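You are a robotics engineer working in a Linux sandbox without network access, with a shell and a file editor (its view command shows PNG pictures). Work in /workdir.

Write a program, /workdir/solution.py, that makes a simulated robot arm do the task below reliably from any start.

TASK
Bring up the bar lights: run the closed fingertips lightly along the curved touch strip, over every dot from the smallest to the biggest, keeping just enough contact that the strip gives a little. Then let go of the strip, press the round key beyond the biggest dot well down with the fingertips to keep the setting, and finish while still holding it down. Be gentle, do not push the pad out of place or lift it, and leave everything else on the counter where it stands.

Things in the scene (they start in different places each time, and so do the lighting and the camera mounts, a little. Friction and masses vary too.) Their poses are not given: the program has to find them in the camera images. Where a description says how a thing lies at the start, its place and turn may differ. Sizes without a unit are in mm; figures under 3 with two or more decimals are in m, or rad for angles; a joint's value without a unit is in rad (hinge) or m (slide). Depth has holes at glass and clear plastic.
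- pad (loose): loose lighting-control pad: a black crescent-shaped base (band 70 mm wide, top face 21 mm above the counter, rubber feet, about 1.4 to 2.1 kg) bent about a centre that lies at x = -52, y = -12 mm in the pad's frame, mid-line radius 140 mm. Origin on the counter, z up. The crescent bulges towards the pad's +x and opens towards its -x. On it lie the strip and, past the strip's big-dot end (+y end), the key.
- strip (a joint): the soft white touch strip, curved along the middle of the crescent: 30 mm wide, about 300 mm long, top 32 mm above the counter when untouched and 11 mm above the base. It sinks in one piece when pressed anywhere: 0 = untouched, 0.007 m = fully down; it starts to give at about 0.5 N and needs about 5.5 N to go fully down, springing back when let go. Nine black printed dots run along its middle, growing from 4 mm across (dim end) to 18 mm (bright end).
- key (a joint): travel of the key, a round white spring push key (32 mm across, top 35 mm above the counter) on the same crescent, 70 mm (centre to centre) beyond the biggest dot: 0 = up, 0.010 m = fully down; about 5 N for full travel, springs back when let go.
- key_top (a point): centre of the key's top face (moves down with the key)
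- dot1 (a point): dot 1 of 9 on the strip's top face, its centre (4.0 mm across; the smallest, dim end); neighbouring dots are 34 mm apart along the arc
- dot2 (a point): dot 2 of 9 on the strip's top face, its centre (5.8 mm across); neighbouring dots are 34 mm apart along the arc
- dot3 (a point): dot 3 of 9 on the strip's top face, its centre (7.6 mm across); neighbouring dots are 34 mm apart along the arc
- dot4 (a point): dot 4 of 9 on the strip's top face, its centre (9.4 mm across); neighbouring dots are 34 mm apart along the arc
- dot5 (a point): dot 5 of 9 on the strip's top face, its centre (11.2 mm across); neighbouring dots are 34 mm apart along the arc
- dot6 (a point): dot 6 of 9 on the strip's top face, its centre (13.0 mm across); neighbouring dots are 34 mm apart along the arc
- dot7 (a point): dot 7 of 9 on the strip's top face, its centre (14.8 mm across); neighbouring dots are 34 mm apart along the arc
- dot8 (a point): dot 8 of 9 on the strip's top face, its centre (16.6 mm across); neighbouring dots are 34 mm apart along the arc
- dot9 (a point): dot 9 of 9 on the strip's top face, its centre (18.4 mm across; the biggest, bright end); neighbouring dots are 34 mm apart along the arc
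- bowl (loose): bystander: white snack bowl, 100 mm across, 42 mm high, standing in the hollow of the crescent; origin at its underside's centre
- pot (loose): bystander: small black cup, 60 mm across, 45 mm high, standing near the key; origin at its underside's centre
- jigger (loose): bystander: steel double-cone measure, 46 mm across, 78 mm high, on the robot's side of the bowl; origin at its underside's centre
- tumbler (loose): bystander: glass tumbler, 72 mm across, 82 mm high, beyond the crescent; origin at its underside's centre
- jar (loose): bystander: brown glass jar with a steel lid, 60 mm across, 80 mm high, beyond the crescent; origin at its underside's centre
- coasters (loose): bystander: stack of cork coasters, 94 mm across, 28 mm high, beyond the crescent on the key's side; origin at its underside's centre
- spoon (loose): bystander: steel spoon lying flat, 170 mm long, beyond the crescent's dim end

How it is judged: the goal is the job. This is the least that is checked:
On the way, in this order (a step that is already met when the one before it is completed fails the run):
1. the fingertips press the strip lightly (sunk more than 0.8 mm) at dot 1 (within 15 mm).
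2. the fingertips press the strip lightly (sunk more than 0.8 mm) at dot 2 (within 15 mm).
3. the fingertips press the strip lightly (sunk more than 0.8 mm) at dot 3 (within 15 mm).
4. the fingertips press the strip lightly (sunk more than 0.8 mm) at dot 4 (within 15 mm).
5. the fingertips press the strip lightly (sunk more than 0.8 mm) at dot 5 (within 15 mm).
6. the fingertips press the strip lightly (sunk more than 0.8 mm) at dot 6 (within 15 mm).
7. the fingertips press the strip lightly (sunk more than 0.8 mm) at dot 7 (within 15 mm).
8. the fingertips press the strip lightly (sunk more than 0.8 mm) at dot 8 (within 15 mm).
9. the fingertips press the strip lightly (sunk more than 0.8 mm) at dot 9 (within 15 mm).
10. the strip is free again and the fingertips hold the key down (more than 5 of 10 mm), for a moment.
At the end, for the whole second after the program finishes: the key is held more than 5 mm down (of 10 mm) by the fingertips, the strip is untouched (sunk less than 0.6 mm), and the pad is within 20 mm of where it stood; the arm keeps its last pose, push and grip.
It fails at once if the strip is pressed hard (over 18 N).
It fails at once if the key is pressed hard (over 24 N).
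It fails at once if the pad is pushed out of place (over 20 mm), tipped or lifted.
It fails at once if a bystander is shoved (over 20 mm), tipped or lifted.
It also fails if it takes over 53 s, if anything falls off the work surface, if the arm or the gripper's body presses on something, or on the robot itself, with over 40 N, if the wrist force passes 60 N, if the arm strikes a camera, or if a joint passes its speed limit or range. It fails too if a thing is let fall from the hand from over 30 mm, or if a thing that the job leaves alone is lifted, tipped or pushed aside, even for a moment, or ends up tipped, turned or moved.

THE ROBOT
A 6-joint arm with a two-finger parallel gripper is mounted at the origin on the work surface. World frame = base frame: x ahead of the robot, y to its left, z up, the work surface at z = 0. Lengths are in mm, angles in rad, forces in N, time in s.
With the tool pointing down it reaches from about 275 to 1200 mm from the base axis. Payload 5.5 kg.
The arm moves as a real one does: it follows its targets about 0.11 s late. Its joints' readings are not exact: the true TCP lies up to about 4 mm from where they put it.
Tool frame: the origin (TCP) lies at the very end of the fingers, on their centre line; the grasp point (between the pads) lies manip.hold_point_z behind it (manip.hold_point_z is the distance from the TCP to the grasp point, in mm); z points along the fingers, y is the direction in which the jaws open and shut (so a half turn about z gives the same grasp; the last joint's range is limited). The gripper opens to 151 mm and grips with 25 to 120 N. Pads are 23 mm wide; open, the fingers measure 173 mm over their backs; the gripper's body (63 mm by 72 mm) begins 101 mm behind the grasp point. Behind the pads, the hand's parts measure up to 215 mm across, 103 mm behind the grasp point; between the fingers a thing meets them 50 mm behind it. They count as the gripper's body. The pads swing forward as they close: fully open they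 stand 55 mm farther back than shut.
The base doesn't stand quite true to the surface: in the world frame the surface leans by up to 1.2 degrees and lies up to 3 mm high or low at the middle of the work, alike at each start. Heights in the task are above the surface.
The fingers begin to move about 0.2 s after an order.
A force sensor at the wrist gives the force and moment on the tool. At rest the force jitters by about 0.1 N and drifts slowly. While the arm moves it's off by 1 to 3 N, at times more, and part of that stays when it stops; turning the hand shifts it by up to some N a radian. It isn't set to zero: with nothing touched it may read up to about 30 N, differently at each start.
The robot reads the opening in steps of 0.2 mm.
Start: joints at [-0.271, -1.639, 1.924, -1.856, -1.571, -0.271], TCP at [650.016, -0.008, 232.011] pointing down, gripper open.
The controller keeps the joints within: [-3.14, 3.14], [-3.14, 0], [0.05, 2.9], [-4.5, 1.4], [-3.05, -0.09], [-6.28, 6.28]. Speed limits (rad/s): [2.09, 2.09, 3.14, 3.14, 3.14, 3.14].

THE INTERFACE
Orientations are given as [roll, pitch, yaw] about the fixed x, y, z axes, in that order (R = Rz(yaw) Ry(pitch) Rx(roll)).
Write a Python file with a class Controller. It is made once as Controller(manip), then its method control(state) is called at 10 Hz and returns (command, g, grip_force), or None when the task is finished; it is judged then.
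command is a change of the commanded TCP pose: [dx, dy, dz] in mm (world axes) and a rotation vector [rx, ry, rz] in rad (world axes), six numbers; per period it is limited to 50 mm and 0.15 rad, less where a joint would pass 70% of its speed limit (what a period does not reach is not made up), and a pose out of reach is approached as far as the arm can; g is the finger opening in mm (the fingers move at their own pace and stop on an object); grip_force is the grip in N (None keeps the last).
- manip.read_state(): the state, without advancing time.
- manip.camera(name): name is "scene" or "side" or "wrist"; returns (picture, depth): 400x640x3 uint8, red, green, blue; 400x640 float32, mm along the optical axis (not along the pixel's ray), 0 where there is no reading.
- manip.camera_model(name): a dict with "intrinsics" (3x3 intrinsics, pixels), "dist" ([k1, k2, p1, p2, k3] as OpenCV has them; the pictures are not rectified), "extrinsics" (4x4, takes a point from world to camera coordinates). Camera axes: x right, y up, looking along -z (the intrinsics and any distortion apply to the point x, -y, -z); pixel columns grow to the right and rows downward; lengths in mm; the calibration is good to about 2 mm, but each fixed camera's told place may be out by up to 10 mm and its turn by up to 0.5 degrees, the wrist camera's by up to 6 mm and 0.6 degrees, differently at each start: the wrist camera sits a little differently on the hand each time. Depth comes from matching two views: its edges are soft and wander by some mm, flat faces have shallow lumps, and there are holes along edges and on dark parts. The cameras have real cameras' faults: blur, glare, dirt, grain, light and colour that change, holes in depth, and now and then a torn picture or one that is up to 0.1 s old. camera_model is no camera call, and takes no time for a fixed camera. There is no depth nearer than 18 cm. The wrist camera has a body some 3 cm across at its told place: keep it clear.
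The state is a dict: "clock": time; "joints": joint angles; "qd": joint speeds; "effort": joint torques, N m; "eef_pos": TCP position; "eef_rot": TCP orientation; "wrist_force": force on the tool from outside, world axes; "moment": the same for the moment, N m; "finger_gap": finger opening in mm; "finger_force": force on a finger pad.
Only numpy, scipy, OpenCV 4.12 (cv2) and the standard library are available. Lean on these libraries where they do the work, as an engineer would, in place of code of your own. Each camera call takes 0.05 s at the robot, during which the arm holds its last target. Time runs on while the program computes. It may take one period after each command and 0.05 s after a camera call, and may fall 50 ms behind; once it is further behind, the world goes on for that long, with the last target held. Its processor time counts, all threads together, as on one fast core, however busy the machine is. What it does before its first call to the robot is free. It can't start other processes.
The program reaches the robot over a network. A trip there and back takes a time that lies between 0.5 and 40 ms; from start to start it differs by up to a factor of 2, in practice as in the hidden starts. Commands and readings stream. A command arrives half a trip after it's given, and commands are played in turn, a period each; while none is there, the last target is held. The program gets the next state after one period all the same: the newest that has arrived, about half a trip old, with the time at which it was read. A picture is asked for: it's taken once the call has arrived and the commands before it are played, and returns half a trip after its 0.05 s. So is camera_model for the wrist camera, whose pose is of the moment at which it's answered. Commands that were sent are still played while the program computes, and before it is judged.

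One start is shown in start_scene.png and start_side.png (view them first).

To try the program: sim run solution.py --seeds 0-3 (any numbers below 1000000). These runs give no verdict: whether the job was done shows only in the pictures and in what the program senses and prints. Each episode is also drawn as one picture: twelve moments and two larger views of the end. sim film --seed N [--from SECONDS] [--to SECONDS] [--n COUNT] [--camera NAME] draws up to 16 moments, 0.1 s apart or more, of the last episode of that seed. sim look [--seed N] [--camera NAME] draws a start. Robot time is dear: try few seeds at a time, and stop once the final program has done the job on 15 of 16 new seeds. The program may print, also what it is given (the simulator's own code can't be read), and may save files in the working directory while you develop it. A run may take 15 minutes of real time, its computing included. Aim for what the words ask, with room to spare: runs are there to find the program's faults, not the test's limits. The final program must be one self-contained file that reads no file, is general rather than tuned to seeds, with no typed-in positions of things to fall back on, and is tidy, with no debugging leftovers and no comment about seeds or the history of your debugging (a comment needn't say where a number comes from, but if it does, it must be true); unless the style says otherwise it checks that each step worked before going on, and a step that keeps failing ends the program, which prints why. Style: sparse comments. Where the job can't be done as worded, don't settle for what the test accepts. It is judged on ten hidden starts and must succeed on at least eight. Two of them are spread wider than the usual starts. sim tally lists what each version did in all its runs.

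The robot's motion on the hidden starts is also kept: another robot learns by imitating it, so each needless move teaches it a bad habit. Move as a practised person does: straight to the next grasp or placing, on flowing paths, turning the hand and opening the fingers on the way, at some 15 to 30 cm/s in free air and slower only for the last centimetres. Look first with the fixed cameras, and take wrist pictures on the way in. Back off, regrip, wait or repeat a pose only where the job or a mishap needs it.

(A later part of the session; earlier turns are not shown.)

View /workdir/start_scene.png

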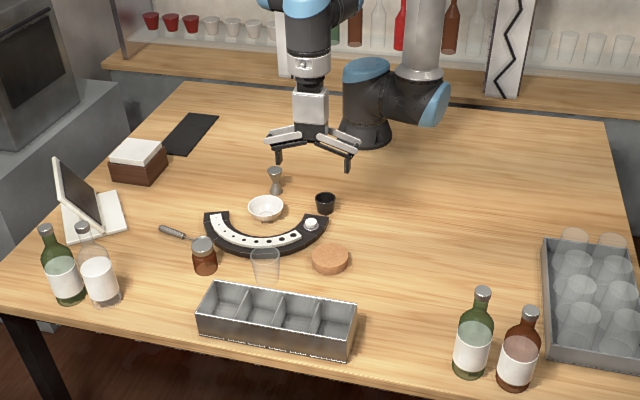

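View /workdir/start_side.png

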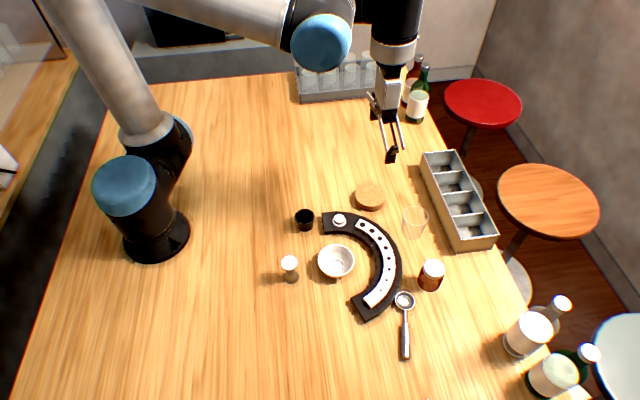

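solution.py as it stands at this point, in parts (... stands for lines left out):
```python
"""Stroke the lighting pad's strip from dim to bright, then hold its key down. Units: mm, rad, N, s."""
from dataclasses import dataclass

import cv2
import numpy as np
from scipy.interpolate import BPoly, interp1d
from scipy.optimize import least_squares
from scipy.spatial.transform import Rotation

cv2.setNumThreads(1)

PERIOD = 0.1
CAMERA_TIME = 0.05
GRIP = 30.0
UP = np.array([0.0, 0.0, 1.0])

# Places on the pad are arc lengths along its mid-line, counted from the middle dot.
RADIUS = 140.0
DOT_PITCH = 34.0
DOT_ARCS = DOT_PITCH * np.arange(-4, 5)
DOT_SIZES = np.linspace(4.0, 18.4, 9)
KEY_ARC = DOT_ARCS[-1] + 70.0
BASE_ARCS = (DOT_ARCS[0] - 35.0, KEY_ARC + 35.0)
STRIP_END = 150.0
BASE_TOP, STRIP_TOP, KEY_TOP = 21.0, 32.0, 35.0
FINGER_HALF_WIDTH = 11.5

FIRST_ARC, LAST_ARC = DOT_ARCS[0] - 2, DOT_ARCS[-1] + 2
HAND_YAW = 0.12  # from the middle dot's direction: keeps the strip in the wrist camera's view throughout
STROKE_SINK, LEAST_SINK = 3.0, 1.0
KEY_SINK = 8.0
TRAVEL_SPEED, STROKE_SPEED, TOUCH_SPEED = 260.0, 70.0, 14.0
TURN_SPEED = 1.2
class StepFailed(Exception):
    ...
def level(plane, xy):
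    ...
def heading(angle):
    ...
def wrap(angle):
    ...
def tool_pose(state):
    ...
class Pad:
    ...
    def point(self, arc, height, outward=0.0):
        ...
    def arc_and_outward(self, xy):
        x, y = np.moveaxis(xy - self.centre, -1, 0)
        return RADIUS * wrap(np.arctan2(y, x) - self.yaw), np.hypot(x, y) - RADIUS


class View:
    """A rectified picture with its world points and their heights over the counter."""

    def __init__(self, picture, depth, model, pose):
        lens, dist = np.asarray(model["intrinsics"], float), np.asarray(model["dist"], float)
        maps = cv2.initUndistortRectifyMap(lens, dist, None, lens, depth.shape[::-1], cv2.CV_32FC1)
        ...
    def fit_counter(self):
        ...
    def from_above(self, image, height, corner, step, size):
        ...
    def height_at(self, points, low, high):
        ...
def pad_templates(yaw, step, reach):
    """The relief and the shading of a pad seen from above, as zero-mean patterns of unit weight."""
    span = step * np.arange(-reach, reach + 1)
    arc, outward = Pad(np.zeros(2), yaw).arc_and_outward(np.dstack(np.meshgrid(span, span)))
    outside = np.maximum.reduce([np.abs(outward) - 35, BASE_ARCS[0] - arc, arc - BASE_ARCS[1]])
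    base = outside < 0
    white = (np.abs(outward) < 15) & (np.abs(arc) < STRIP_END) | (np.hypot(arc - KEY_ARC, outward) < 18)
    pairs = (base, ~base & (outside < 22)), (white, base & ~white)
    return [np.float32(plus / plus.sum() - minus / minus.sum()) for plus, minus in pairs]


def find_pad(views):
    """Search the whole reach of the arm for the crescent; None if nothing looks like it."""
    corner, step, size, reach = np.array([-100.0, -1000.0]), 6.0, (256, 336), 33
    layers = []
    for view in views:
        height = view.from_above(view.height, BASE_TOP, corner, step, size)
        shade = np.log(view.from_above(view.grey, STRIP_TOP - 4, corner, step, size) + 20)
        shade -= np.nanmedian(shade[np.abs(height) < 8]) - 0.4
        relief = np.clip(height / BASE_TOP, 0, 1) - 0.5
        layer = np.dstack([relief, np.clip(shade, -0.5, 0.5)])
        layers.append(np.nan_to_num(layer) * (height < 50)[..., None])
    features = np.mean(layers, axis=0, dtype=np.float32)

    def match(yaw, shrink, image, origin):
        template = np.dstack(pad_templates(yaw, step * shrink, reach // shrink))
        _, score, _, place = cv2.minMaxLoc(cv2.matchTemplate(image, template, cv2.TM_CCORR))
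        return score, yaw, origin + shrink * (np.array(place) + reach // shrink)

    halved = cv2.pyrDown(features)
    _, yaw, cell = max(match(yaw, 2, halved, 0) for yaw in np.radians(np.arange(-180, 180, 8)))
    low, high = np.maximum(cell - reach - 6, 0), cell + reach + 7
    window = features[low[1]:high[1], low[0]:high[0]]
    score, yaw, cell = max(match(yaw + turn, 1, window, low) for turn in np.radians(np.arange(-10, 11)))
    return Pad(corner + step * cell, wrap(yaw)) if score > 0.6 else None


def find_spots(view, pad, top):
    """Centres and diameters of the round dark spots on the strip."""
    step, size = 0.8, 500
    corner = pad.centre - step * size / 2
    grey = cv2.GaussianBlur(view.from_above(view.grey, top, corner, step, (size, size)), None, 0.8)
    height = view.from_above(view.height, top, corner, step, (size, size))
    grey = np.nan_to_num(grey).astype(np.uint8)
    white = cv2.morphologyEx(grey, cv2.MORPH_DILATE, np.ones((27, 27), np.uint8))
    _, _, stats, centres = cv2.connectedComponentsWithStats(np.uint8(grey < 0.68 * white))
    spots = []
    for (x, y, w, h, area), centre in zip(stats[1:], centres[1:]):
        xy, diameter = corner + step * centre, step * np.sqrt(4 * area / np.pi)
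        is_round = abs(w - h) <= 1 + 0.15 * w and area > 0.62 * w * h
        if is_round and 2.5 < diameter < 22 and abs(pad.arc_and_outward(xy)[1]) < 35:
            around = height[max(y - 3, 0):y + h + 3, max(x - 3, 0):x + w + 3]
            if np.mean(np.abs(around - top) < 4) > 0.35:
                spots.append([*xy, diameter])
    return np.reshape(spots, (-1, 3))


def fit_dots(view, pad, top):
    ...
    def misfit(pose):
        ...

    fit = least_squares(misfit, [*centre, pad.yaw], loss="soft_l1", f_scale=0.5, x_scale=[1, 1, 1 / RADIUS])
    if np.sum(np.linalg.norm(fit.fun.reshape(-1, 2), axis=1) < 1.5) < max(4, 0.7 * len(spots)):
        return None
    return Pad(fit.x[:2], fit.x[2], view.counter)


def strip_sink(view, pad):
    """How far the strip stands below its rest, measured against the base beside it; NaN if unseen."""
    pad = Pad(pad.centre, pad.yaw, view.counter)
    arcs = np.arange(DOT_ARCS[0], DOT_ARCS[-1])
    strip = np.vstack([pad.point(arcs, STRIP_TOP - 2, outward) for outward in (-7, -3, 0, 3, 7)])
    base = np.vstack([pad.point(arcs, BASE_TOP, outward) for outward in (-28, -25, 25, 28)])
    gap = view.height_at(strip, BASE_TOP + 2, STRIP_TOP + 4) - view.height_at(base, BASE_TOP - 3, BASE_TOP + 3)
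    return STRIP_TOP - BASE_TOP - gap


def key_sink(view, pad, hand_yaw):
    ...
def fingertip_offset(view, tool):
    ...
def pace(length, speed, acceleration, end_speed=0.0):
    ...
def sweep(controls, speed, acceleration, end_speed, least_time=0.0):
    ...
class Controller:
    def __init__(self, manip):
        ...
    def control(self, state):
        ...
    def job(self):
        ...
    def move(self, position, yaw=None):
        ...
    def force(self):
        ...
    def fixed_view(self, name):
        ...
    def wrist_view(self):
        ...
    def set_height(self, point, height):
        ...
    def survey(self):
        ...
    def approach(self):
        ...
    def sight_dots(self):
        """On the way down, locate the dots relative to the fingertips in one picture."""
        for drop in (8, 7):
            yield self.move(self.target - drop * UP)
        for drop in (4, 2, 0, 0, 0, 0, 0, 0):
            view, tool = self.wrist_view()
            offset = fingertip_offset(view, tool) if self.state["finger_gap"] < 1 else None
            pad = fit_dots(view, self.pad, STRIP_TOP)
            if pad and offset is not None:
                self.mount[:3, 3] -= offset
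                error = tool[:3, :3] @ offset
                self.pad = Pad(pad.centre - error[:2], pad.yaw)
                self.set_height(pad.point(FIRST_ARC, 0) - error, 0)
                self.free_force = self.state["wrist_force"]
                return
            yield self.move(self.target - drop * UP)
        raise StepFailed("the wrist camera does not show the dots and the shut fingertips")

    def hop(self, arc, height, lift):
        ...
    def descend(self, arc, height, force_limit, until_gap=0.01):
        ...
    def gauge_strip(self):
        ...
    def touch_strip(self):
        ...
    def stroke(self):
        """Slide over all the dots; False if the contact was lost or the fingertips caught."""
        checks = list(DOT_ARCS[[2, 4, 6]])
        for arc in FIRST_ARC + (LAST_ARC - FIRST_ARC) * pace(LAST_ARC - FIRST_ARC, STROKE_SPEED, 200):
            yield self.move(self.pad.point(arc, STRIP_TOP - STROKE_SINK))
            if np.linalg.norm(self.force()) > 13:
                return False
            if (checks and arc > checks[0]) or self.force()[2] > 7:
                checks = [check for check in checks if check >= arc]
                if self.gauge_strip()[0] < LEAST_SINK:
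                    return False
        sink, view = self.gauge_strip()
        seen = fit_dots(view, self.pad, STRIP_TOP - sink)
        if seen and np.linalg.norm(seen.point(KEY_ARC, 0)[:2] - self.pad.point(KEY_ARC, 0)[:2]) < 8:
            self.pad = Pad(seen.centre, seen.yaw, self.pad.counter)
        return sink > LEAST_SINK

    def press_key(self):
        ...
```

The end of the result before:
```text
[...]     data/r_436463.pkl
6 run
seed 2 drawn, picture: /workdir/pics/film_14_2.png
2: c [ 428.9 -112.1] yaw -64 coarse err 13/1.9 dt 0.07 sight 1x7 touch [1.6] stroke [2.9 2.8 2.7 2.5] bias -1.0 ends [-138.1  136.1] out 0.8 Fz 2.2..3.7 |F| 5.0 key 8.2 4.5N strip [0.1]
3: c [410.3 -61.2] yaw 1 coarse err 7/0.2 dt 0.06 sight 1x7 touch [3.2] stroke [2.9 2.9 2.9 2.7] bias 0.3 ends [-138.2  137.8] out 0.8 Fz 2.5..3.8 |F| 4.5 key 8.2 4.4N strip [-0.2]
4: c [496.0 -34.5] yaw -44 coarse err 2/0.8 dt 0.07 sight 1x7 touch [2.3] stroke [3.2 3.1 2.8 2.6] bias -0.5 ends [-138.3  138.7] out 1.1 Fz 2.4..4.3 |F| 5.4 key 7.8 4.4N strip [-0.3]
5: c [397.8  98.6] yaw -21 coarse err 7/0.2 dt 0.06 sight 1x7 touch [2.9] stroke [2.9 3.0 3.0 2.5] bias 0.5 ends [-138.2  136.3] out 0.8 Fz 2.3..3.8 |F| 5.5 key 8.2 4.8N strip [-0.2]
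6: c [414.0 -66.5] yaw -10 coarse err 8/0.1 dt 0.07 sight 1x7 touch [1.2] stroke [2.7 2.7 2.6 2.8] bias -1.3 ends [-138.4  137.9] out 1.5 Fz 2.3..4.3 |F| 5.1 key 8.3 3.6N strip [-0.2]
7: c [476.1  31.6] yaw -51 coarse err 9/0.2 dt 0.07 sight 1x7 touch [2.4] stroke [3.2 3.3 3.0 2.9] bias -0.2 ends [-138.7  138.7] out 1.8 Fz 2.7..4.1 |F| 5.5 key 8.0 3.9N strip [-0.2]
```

```bash
cd /workdir; cat > t2.py <<'E'
import pickle,numpy as np,warnings
src=open('solution.py').read().replace("    return Pad(corner + step * cell","    SC.append(round(score,2))\n    return Pad(corner + step * cell");SC=[]
exec(src)
rng=np.random.default_rng(0)
for s in range(8):
    D=pickle.load(open(f'data/run{s}.pkl','rb'));SC.clear()
    V=[View(q['im'],q['d'],q['model'],np.linalg.inv(q['model']['extrinsics'])) for q in D['pics'][:2]]
    p=find_pad(V);out=[]
    for v in V:   # hide the pad in one view, then in both
        a,o=p.arc_and_outward(v.points[...,:2]);v.height[(abs(o)<50)&(a>-190)&(a<260)]=200
        r=find_pad(V);out.append(r and round(float(np.linalg.norm(r.centre-p.centre))))
    q=[q for q in D['pics'] if q['phase']=='sight'][0];T=tool_pose(q['after'])
    ref=fit_dots(View(q['im'],q['d'],D['model'],T@D['mount']),p,32);res={}
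    im=q['im'].astype(float)
    for name,x in dict(plain=im,dark=im*.35+rng.normal(0,5,im.shape),bright=im*1.5,haze=im*.6+80,blur=cv2.GaussianBlur(im,None,2.5)).items():
        v=View(np.clip(x,0,255).astype(np.uint8),q['d'],D['model'],T@D['mount']);c=[0,0,0]
        for i in range(15):
            f=fit_dots(v,Pad(ref.centre+22*heading(rng.uniform(0,7)),ref.yaw+rng.uniform(-.07,.07)),32)
            c[1 if f is None else 0 if np.linalg.norm(f.point(FIRST_ARC,0)-ref.point(FIRST_ARC,0))<2 else 2]+=1
        res[name]=c
    print(s,SC,out,res)
E
python3 t2.py
cat solution.py dbg.py > dev2.py; cat >> dev2.py <<'E'
_D=Controller
class Controller(_D):
    n=0;hit=False
    def control(s,st):
        if s.ph=='touch' and not s.hit: s.hit=True; s.pad.counter[2]-=6
        if s.ph=='stroke':
            s.n+=1
            if s.n==26: s.pad.counter[2]+=4
        return super().control(st)
E
sim run dev2.py --seeds 8 | tee out.txt; mv $(grep -o 'data/r_.*' out.txt) data/run8.pkl; python3 an2.py 8
```

```bash
cd /workdir; for s in $(seq 10 39); do sim look --seed $s --camera scene; done | awk '{print $2}' > l.txt; python3 -c "
import cv2,numpy as np
im=[cv2.putText(cv2.resize(cv2.imread(f.strip()),(384,240),interpolation=3),str(10+i),(5,25),0,.9,(0,255,0),2) for i,f in enumerate(open('l.txt'))]
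cv2.imwrite('m.png',np.vstack([np.hstack(im[i*5:i*5+5]) for i in range(6)]))"
```

View /workdir/m.png

```text
0 [1.25, 0.78, 0.3] [0, None] {'plain': [15, 0, 0], 'dark': [15, 0, 0], 'bright': [1, 0, 14], 'haze': [7, 0, 8], 'blur': [12, 0, 3]}
1 [1.01, 0.61, 0.3] [6, None] {'plain': [15, 0, 0], 'dark': [15, 0, 0], 'bright': [15, 0, 0], 'haze': [0, 15, 0], 'blur': [15, 0, 0]}
2 [1.05, 0.66, 0.32] [8, None] {'plain': [15, 0, 0], 'dark': [15, 0, 0], 'bright': [15, 0, 0], 'haze': [3, 0, 12], 'blur': [15, 0, 0]}
3 [1.22, 0.73, 0.28] [0, None] {'plain': [15, 0, 0], 'dark': [15, 0, 0], 'bright': [15, 0, 0], 'haze': [10, 0, 5], 'blur': [15, 0, 0]}
4 [1.11, 0.76, 0.28] [0, None] {'plain': [15, 0, 0], 'dark': [15, 0, 0], 'bright': [15, 0, 0], 'haze': [7, 0, 8], 'blur': [15, 0, 0]}
5 [0.94, 0.55, 0.25] [None, None] {'plain': [15, 0, 0], 'dark': [15, 0, 0], 'bright': [15, 0, 0], 'haze': [0, 0, 15], 'blur': [15, 0, 0]}
6 [1.15, 0.78, 0.28] [6, None] {'plain': [15, 0, 0], 'dark': [15, 0, 0], 'bright': [15, 0, 0], 'haze': [0, 0, 15], 'blur': [15, 0, 0]}
7 [1.15, 0.69, 0.3] [0, None] {'plain': [15, 0, 0], 'dark': [15, 0, 0], 'bright': [15, 0, 0], 'haze': [6, 0, 9], 'blur': [15, 0, 0]}
seed 8: ran (16.32 s, 0.1 s of it while the program computed)
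  peaks (forces smoothed over 0.04 s; joint_speed as a share of its limit): {'wrist_N': 4.48, 'joint_speed': 0.2}
  printed:
    Done: the strip is stroked and free, and the key is held down
    data/r_500536.pkl
seed 8 drawn, picture: /workdir/pics/film_15_8.png
1 run
8: c [537.1  94.3] yaw 30 coarse err 8/-1.6 dt 0.06 sight 1x6 touch [ 3.3 -0.1  1.2] stroke [ 3.1  3.1 -0.1  3.1  3.1  2.8  2.7] bias 0.1 ends [-138.4  136.8] out 0.7 Fz 0.2..4.5 |F| 5.1 key 8.2 4.2N strip [-0.2]
```

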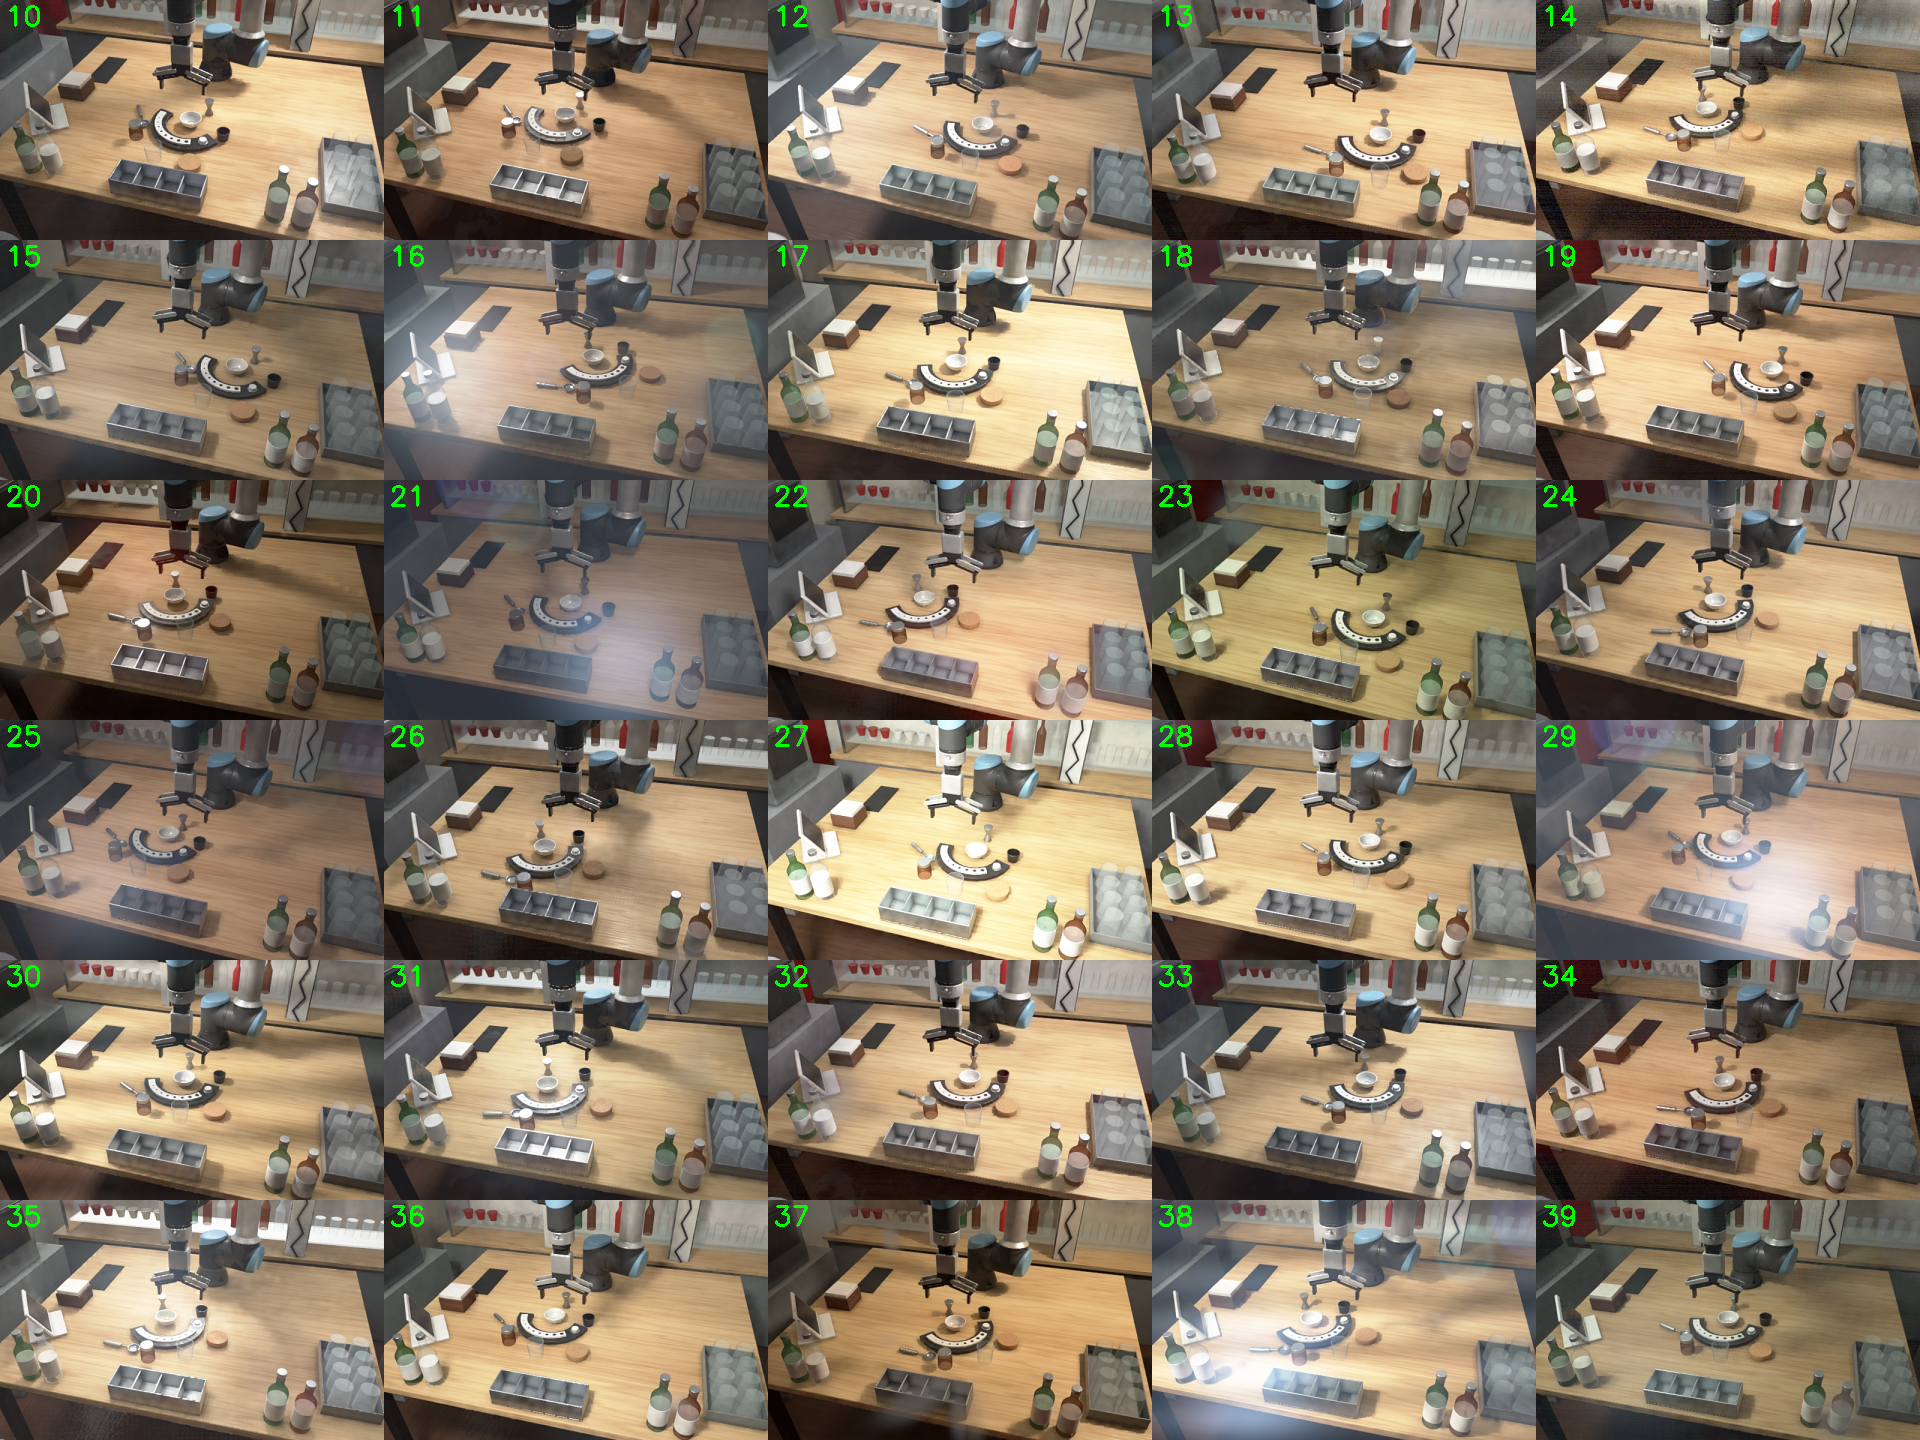

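```bash
cd /workdir; python3 - <<'E'
s=open('solution.py').read()
def rep(a,b):
    global s
    assert s.count(a)==1,a
    s=s.replace(a,b)
rep("DOT_SIZES = np.linspace(4.0, 18.4, 9)\n","")
rep("from scipy.spatial.transform import Rotation\n","from scipy.spatial.transform import Rotation\nfrom scipy.special import expit\n")
rep("score > 0.6","score > 0.45")
rep('''    outside = np.maximum.reduce([np.abs(outward) - 35, BASE_ARCS[0] - arc, arc - BASE_ARCS[1]])
    base = outside < 0
    white = (np.abs(outward) < 15) & (np.abs(arc) < STRIP_END) | (np.hypot(arc - KEY_ARC, outward) < 18)
    pairs = (base, ~base & (outside < 22)), (white, base & ~white)
''','''    base, white = off_base < 0, off_white < 0
    pairs = (base, ~base & (off_base < 22)), (white, base & ~white)
''')
rep("arc, outward = Pad(np.zeros(2), yaw).arc_and_outward(","off_base, off_white = Pad(np.zeros(2), yaw).outside(")
rep('''np.hypot(x, y) - RADIUS
''','''np.hypot(x, y) - RADIUS

    def outside(self, xy):
        """Signed distances from the base's outline, and from that of the strip and key."""
        arc, outward = self.arc_and_outward(xy)
        base = np.maximum.reduce([np.abs(outward) - 35, BASE_ARCS[0] - arc, arc - BASE_ARCS[1]])
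        strip = np.maximum(np.abs(outward) - 15, np.abs(arc) - STRIP_END)
        return base, np.minimum(strip, np.hypot(arc - KEY_ARC, outward) - 16)
''')
a,b=s.index("def find_spots"),s.index("def strip_sink")
s=s[:a]+'''def fit_relief(view, pad):
    """Fit the pad's stepped shape to the depth of a wrist view; None if it does not fit."""
    xy, height = view.points[::4, ::4, :2], view.height[::4, ::4]
    near = (pad.outside(xy)[0] < 25) & (height < KEY_TOP + 3)
    xy, height = xy[near], height[near]
    on_strip = np.abs(height - STRIP_TOP) < 2
    if on_strip.sum() < 150:
        return None

    def misfit(pose, softness):
        off_base, off_white = Pad(pose[:2], pose[2]).outside(xy)
        return BASE_TOP * expit(-off_base / softness) + (STRIP_TOP - BASE_TOP) * expit(-off_white / softness) - height

    pose = [*pad.centre, pad.yaw]
    for softness in (4, 1):
        pose = least_squares(misfit, pose, args=(softness,), loss="soft_l1", f_scale=2,
                             x_scale=[1, 1, 1 / RADIUS], ftol=1e-4).x
    fits = np.mean(np.abs(misfit(pose, 1)[on_strip]) < 3) > 0.6
    return Pad(pose[:2], pose[2], view.counter) if fits else None


def find_spots(view, pad, top):
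    """Centres of the round dark spots at the strip's height."""
    step, size, window = 0.8, 420, np.ones((27, 27), np.uint8)
    corner = pad.centre - step * size / 2
    grey = cv2.GaussianBlur(np.nan_to_num(view.from_above(view.grey, top, corner, step, (size, size))), None, 0.8)
    dark = grey < 0.6 * cv2.dilate(grey, window) + 0.4 * cv2.erode(grey, window)
    _, _, stats, centres = cv2.connectedComponentsWithStats(np.uint8(dark))
    w, h, area = stats[:, 2:].T
    is_round = (np.abs(w - h) <= 1 + 0.15 * w) & (area > 0.62 * w * h)
    return corner + step * centres[is_round & (step * w > 3) & (step * w < 23)]


def fit_dots(view, pad, top):
    """Sharpen the pad's pose on the printed dots; it stays as it is where glare hides them."""
    spots = find_spots(view, pad, top)
    spot, dot = np.nonzero(np.linalg.norm(spots[:, None] - pad.point(DOT_ARCS, top)[:, :2], axis=2) < 7)
    if len(set(dot)) < 4:
        return pad

    def misfit(pose):
        return (pose[:2] + RADIUS * heading(pose[2] + DOT_ARCS[dot] / RADIUS) - spots[spot]).ravel()

    fit = least_squares(misfit, [*pad.centre, pad.yaw], loss="soft_l1", f_scale=0.5, x_scale=[1, 1, 1 / RADIUS])
    fits = np.sum(np.linalg.norm(fit.fun.reshape(-1, 2), axis=1) < 1.5) >= 4
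    return Pad(fit.x[:2], fit.x[2], pad.counter) if fits else pad


'''+s[b:]
rep('''            pad = fit_dots(view, self.pad, STRIP_TOP)
            if pad and offset is not None:
''','''            pad = fit_relief(view, self.pad)
            if pad and offset is not None:
                pad = fit_dots(view, pad, STRIP_TOP)
''')
rep("does not show the dots and","does not show the strip and")
a,b=s.index("        seen = fit_dots("),s.index("        return sink > LEAST_SINK")
s=s[:a]+"        self.pad = fit_dots(view, self.pad, STRIP_TOP - sink)\n"+s[b:]
open('solution.py','w').write(s)
E
cat > t3.py <<'E'
import pickle,time
from solution import *
np.set_printoptions(precision=1,suppress=True)
rng=np.random.default_rng(0);A=np.array([FIRST_ARC,0,LAST_ARC,KEY_ARC])
for s in range(9):
    D=pickle.load(open(f'data/run{s}.pkl','rb'));p=Pad(*D['log'][0]['pad'])
    q=[q for q in D['pics'] if q['phase']=='sight'][0];T=tool_pose(q['after'])
    v=View(q['im'],q['d'],D['model'],T@D['mount']);t=time.process_time();r=fit_relief(v,p);ref=fit_dots(v,r,32);t=time.process_time()-t;res={}
    err=lambda f:np.linalg.norm(f.point(A,0)-ref.point(A,0),axis=1)
    im=q['im'].astype(float)
    for name,x in dict(plain=im,dark=im*.35+rng.normal(0,5,im.shape),bright=im*1.5,haze=im*.6+80,blur=cv2.GaussianBlur(im,None,2.5),blank=im*0+255).items():
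        v=View(np.clip(x,0,255).astype(np.uint8),q['d'],D['model'],T@D['mount']);e=[]
        for i in range(12):
            f=fit_relief(v,Pad(ref.centre+25*heading(rng.uniform(0,7)),ref.yaw+rng.uniform(-.09,.09)))
            e.append(err(fit_dots(v,f,32)).max() if f else np.nan)
        res[name]=(round(float(np.nanmax(e)),1),int(np.isnan(e).sum()))
    print(s,'relief vs dots',err(r),round(t,3),res)
E
python3 t3.py
```

```text
0 relief vs dots [5.5 5.2 5.2 5.4] 0.035 {'plain': (0.1, 0), 'dark': (0.2, 0), 'bright': (0.2, 0), 'haze': (0.2, 0), 'blur': (0.2, 0), 'blank': (5.5, 0)}
1 relief vs dots [0. 0. 0. 0.] 0.027 {'plain': (48.7, 0), 'dark': (1.0, 0), 'bright': (1.2, 0), 'haze': (1.2, 0), 'blur': (9.3, 0), 'blank': (43.6, 0)}
2 relief vs dots [5.3 5.  4.5 4.4] 0.032 {'plain': (7.7, 0), 'dark': (7.7, 0), 'bright': (7.8, 0), 'haze': (7.7, 0), 'blur': (7.7, 0), 'blank': (5.6, 0)}
3 relief vs dots [4.5 4.  4.2 4.5] 0.037 {'plain': (0.1, 0), 'dark': (0.1, 0), 'bright': (13.6, 0), 'haze': (0.1, 0), 'blur': (0.1, 0), 'blank': (5.9, 0)}
4 relief vs dots [5.2 5.  5.  5.1] 0.031 {'plain': (0.4, 0), 'dark': (0.2, 0), 'bright': (0.2, 0), 'haze': (0.4, 0), 'blur': (0.9, 0), 'blank': (6.7, 0)}
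5 relief vs dots [5.3 5.  5.  5.1] 0.038 {'plain': (9.9, 0), 'dark': (14.3, 0), 'bright': (42.6, 0), 'haze': (11.4, 0), 'blur': (8.1, 0), 'blank': (10.8, 0)}
6 relief vs dots [4.6 4.1 3.8 3.8] 0.032 {'plain': (0.1, 0), 'dark': (1.0, 0), 'bright': (0.3, 0), 'haze': (0.9, 0), 'blur': (0.6, 0), 'blank': (7.4, 0)}
7 relief vs dots [5.8 5.3 5.1 5.3] 0.032 {'plain': (0.3, 0), 'dark': (0.4, 0), 'bright': (0.5, 0), 'haze': (0.5, 0), 'blur': (0.3, 0), 'blank': (6.0, 0)}
8 relief vs dots [6.2 6.  6.1 6.2] 0.035 {'plain': (1.0, 0), 'dark': (1.0, 0), 'bright': (0.9, 0), 'haze': (1.0, 0), 'blur': (0.4, 0), 'blank': (69.7, 0)}
```

```bash
cd /workdir; cat > t4.py <<'E'
import pickle
from solution import *
np.set_printoptions(precision=1,suppress=True,linewidth=200)
rows=[]
for s in (0,1,5):
    D=pickle.load(open(f'data/run{s}.pkl','rb'));p=Pad(*D['log'][0]['pad']);old=Pad(*[l for l in D['log'] if l['ph']=='touch'][0]['pad'])
    q=[q for q in D['pics'] if q['phase']=='sight'][0];T=tool_pose(q['after'])
    v=View(q['im'],q['d'],D['model'],T@D['mount']);r=fit_relief(v,p);f=fit_dots(v,r,32)
    for n,x in(('coarse',p),('old',old),('relief',r),('dots',f)): print(s,n,x.centre,round(np.degrees(x.yaw),2))
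    a,o=old.arc_and_outward(v.points[...,:2])
    print(' radial',np.array([np.nanmedian(v.height[(abs(o-k)<1)&(abs(a+40)<70)]) for k in range(-42,43,3)]))
    row=[]
    for x in(old,r):
        b,w=x.outside(v.points[...,:2]);im=cv2.applyColorMap(np.clip(np.nan_to_num(v.height)*7,0,255).astype(np.uint8),cv2.COLORMAP_TURBO)
        im[(abs(b)<.4)|(abs(w)<.4)]=255;row.append(im)
    rows.append(np.hstack(row+[q['im'][...,::-1]]))
cv2.imwrite('m.png',np.vstack(rows))
E
python3 t4.py 2>&1 | grep -v -i warn; sed -n '/^def fit_relief/,/^def strip_sink/p' solution.py
```

View /workdir/m.png

```text
0 coarse [ 482. -130.] -42.0
0 old [ 485.9 -132. ] -42.82
0 relief [ 486.1 -131.4] -45.15
0 dots [ 485.9 -131.9] -42.85
 radial [ 1.3  8.3 16.3 20.5 20.7 20.7 20.7 20.7 22.1 29.7 31.7 31.7 31.7 31.6 31.7 31.6 31.6 31.6 31.6 24.9 20.6 20.5 20.6 20.5 20.6 20.3  0.7 -0.3 -0.2]
1 coarse [470. 194.] 56.0
1 old [466.  191.5] 55.55
1 relief [465.4 192.1] 51.58
1 dots [465.4 192.1] 51.58
 radial [ 1.6  9.1 16.  20.5 20.7 20.6 20.7 20.7 22.3 29.4 31.7 31.8 31.8 31.8 31.9 31.8 31.7 31.7 31.7 26.3 20.7 20.7 20.7 20.7 20.7 20.6  3.3 -0.1 -0.1]
5 coarse [398.  92.] -21.0
5 old [397.8  98.6] -21.24
5 relief [397.5  99. ] -23.37
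5 dots [397.5  98.6] -21.2
 radial [ 0.9  7.1 15.7 20.4 20.7 20.6 20.7 20.7 22.3 29.9 31.7 31.7 31.7 31.7 31.8 31.8 31.6 31.7 31.7 25.1 20.6 20.6 20.7 20.7 20.6 20.4  0.6 -0.2 -0.4]
def fit_relief(view, pad):
    """Fit the pad's stepped shape to the depth of a wrist view; None if it does not fit."""
    xy, height = view.points[::4, ::4, :2], view.height[::4, ::4]
    near = (pad.outside(xy)[0] < 25) & (height < KEY_TOP + 3)
    xy, height = xy[near], height[near]
    on_strip = np.abs(height - STRIP_TOP) < 2
    if on_strip.sum() < 150:
        return None

    def misfit(pose, softness):
        off_base, off_white = Pad(pose[:2], pose[2]).outside(xy)
        return BASE_TOP * expit(-off_base / softness) + (STRIP_TOP - BASE_TOP) * expit(-off_white / softness) - height

    pose = [*pad.centre, pad.yaw]
    for softness in (4, 1):
        pose = least_squares(misfit, pose, args=(softness,), loss="soft_l1", f_scale=2,
                             x_scale=[1, 1, 1 / RADIUS], ftol=1e-4).x
    fits = np.mean(np.abs(misfit(pose, 1)[on_strip]) < 3) > 0.6
    return Pad(pose[:2], pose[2], view.counter) if fits else None


def find_spots(view, pad, top):
    """Centres of the round dark spots at the strip's height."""
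    step, size, window = 0.8, 420, np.ones((27, 27), np.uint8)
    corner = pad.centre - step * size / 2
    grey = cv2.GaussianBlur(np.nan_to_num(view.from_above(view.grey, top, corner, step, (size, size))), None, 0.8)
    dark = grey < 0.6 * cv2.dilate(grey, window) + 0.4 * cv2.erode(grey, window)
    _, _, stats, centres = cv2.connectedComponentsWithStats(np.uint8(dark))
    w, h, area = stats[:, 2:].T
    is_round = (np.abs(w - h) <= 1 + 0.15 * w) & (area > 0.62 * w * h)
    return corner + step * centres[is_round & (step * w > 3) & (step * w < 23)]


def fit_dots(view, pad, top):
    """Sharpen the pad's pose on the printed dots; it stays as it is where glare hides them."""
    spots = find_spots(view, pad, top)
    spot, dot = np.nonzero(np.linalg.norm(spots[:, None] - pad.point(DOT_ARCS, top)[:, :2], axis=2) < 7)
    if len(set(dot)) < 4:
        return pad

    def misfit(pose):
        return (pose[:2] + RADIUS * heading(pose[2] + DOT_ARCS[dot] / RADIUS) - spots[spot]).ravel()

    fit = least_squares(misfit, [*pad.centre, pad.yaw], loss="soft_l1", f_scale=0.5, x_scale=[1, 1, 1 / RADIUS])
    fits = np.sum(np.linalg.norm(fit.fun.reshape(-1, 2), axis=1) < 1.5) >= 4
    return Pad(fit.x[:2], fit.x[2], pad.counter) if fits else pad


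def strip_sink(view, pad):
```

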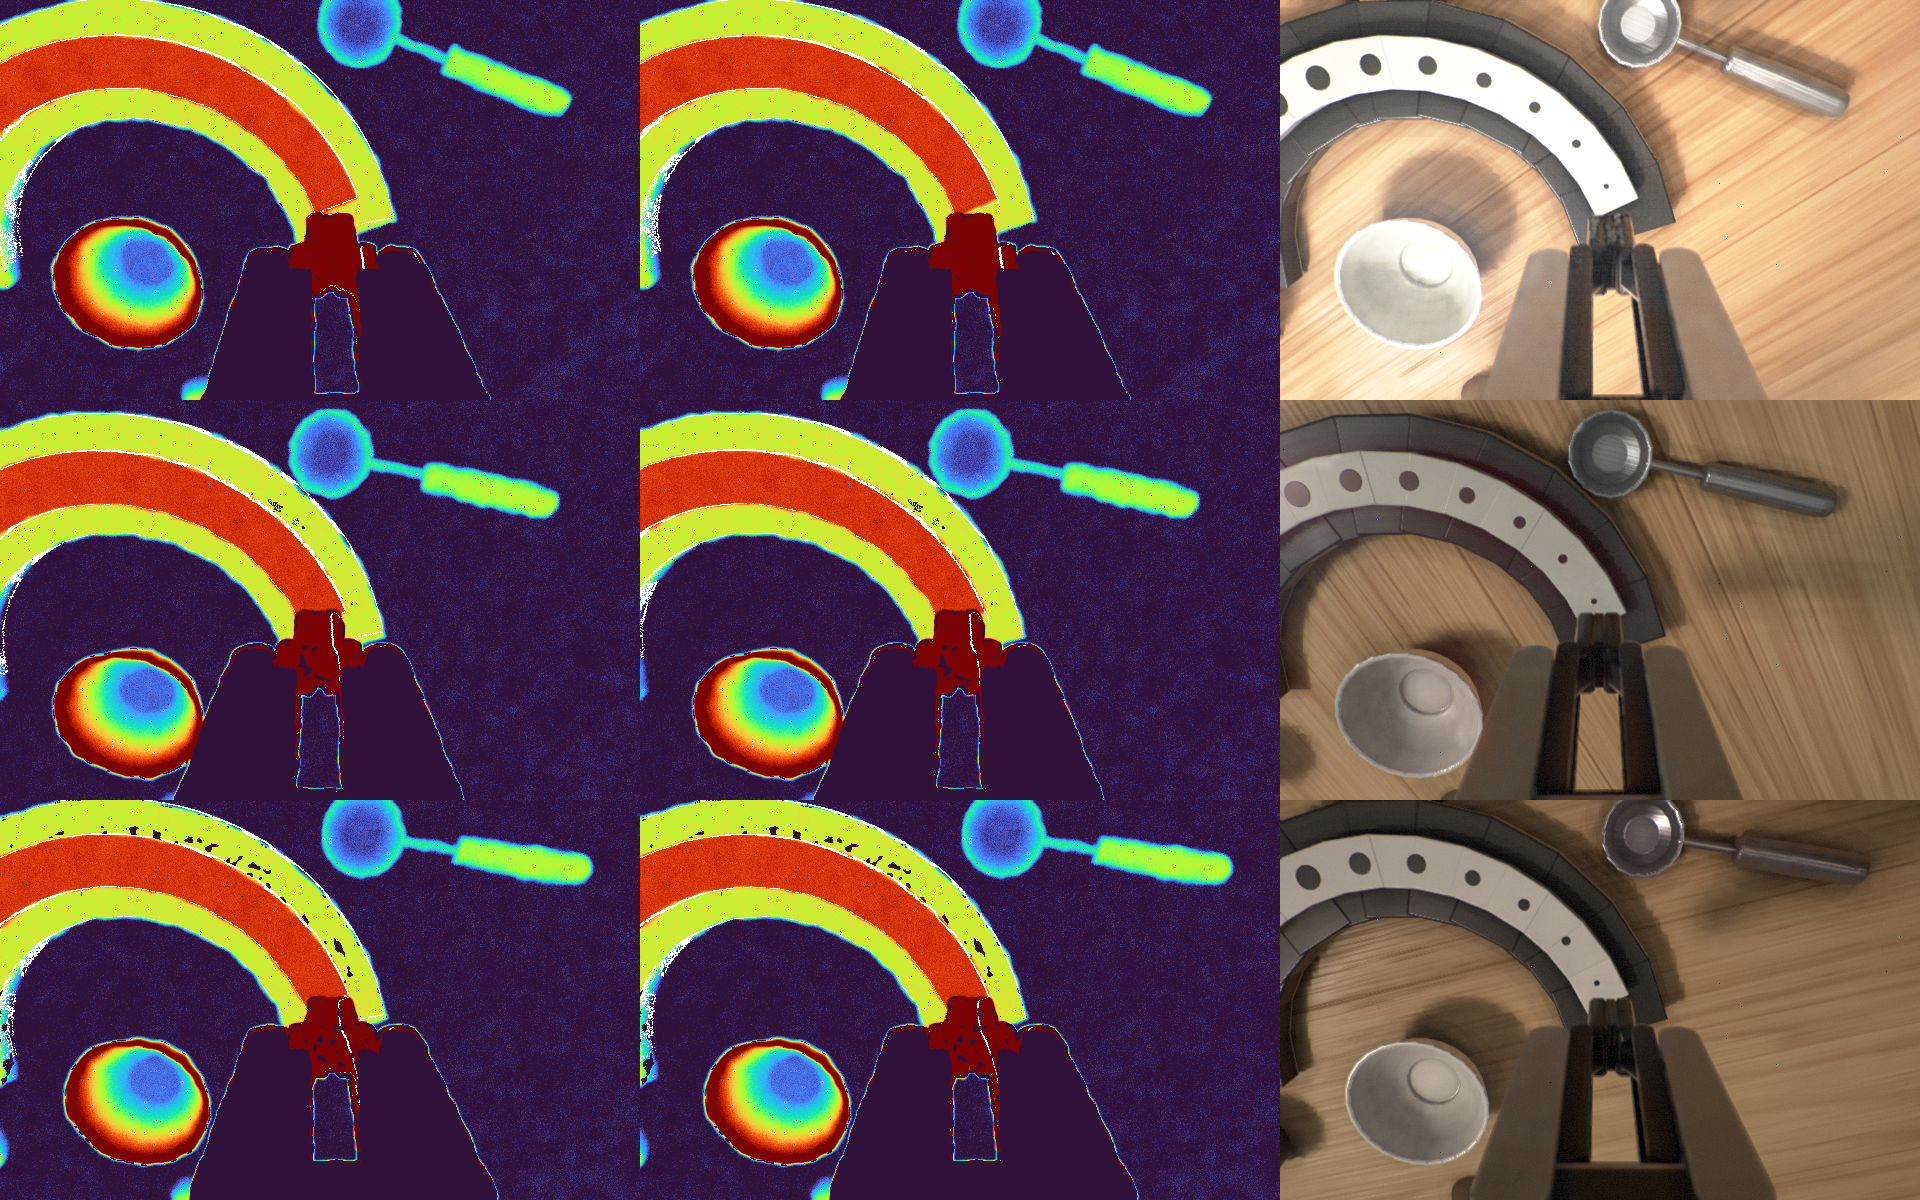

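```bash
cd /workdir; python3 - <<'E'
s=open('solution.py').read()
def rep(a,b):
    global s
    assert s.count(a)==1,a
    s=s.replace(a,b)
rep("(DOT_ARCS[0] - 35.0, KEY_ARC + 35.0)","(DOT_ARCS[0] - 38.0, KEY_ARC + 38.0)")
rep("STRIP_END = 150.0","STRIP_END = 153.0")
rep("Fit the pad's stepped shape to the depth of a wrist view;","Centre the pad's stepped shape on the depth of a wrist view, keeping its turn;")
a,b=s.index("    def misfit(pose, softness)"),s.index("def find_spots")
s=s[:a]+'''    def misfit(centre, softness):
        off_base, off_white = Pad(centre, pad.yaw).outside(xy)
        return BASE_TOP * expit(-off_base / softness) + (STRIP_TOP - BASE_TOP) * expit(-off_white / softness) - height

    centre = pad.centre
    for softness in (4, 1):
        centre = least_squares(misfit, centre, args=(softness,), loss="soft_l1", f_scale=2, ftol=1e-4).x
    fits = np.mean(np.abs(misfit(centre, 1)[on_strip]) < 3) > 0.6
    return Pad(centre, pad.yaw, view.counter) if fits else None


'''+s[b:]
rep("axis=2) < 7)","axis=2) < 15)")
open('solution.py','w').write(s)
E
python3 t3.py
cat > t5.py <<'E'
import pickle,sys
from solution import *
for s in range(9):
    D=pickle.load(open(f'data/run{s}.pkl','rb'));old=Pad(*[l for l in D['log'] if l['ph']=='touch'][0]['pad'])
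    V=[View(q['im'],q['d'],q['model'],np.linalg.inv(q['model']['extrinsics'])) for q in D['pics'][:2]]
    o=[]
    for v in [None]+V:
        if v: v.grey[:]=255
        p=find_pad(V);o.append(p and (round(float(np.linalg.norm(p.centre-old.centre))),round(float(np.degrees(p.yaw-old.yaw)),1)))
    print(s,'normal / scene blank / both blank',o)
E
python3 t5.py
```

```text
0 relief vs dots [2.1 2.4 2.5 2.5] 0.03 {'plain': (0.2, 0), 'dark': (0.4, 0), 'bright': (0.2, 0), 'haze': (0.2, 0), 'blur': (0.3, 0), 'blank': (12.0, 0)}
1 relief vs dots [1.6 1.8 1.5 1.2] 0.026 {'plain': (0.5, 0), 'dark': (0.5, 0), 'bright': (0.6, 0), 'haze': (0.6, 0), 'blur': (0.3, 0), 'blank': (12.6, 0)}
2 relief vs dots [4.  4.4 4.9 5. ] 0.025 {'plain': (0.2, 0), 'dark': (0.4, 0), 'bright': (0.1, 0), 'haze': (0.1, 0), 'blur': (0.2, 0), 'blank': (10.4, 0)}
3 relief vs dots [1.  1.2 1.2 1. ] 0.024 {'plain': (0.1, 0), 'dark': (0.1, 0), 'bright': (0.1, 0), 'haze': (0.2, 0), 'blur': (0.2, 0), 'blank': (10.2, 0)}
4 relief vs dots [1.9 2.1 2.2 2.3] 0.022 {'plain': (0.4, 0), 'dark': (0.5, 0), 'bright': (0.4, 0), 'haze': (0.5, 0), 'blur': (1.2, 0), 'blank': (12.6, 0)}
5 relief vs dots [0.6 0.8 0.8 0.8] 0.022 {'plain': (0.1, 0), 'dark': (0.1, 0), 'bright': (0.1, 0), 'haze': (1.1, 0), 'blur': (0.2, 0), 'blank': (11.6, 0)}
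6 relief vs dots [0.4 0.8 1.  1. ] 0.022 {'plain': (0.1, 0), 'dark': (0.2, 0), 'bright': (0.3, 0), 'haze': (0.1, 0), 'blur': (0.3, 0), 'blank': (12.4, 0)}
7 relief vs dots [0.7 1.1 1.2 1.1] 0.022 {'plain': (0.6, 0), 'dark': (0.6, 0), 'bright': (0.2, 0), 'haze': (0.6, 0), 'blur': (0.2, 0), 'blank': (13.0, 0)}
8 relief vs dots [3.7 3.1 3.4 3.8] 0.029 {'plain': (0.2, 0), 'dark': (0.5, 0), 'bright': (0.3, 0), 'haze': (0.4, 0), 'blur': (0.7, 0), 'blank': (13.4, 0)}
0 normal / scene blank / both blank [(4, 0.8), (4, 0.8), (4, 0.8)]
1 normal / scene blank / both blank [(5, 0.4), (5, -0.6), (5, 0.4)]
2 normal / scene blank / both blank [(16, 0.9), (13, 1.9), (8, 1.9)]
3 normal / scene blank / both blank [(7, 0.2), (7, 0.2), (7, 0.2)]
4 normal / scene blank / both blank [(2, 0.8), (2, 0.8), (2, 1.8)]
5 normal / scene blank / both blank [(7, 0.2), (1, 0.2), (1, -0.8)]
6 normal / scene blank / both blank [(8, 1.1), (12, 0.1), (8, 0.1)]
7 normal / scene blank / both blank [(9, 0.2), (6, 0.2), (9, 0.2)]
8 normal / scene blank / both blank [(8, -1.6), (14, -0.6), (8, -0.6)]
```

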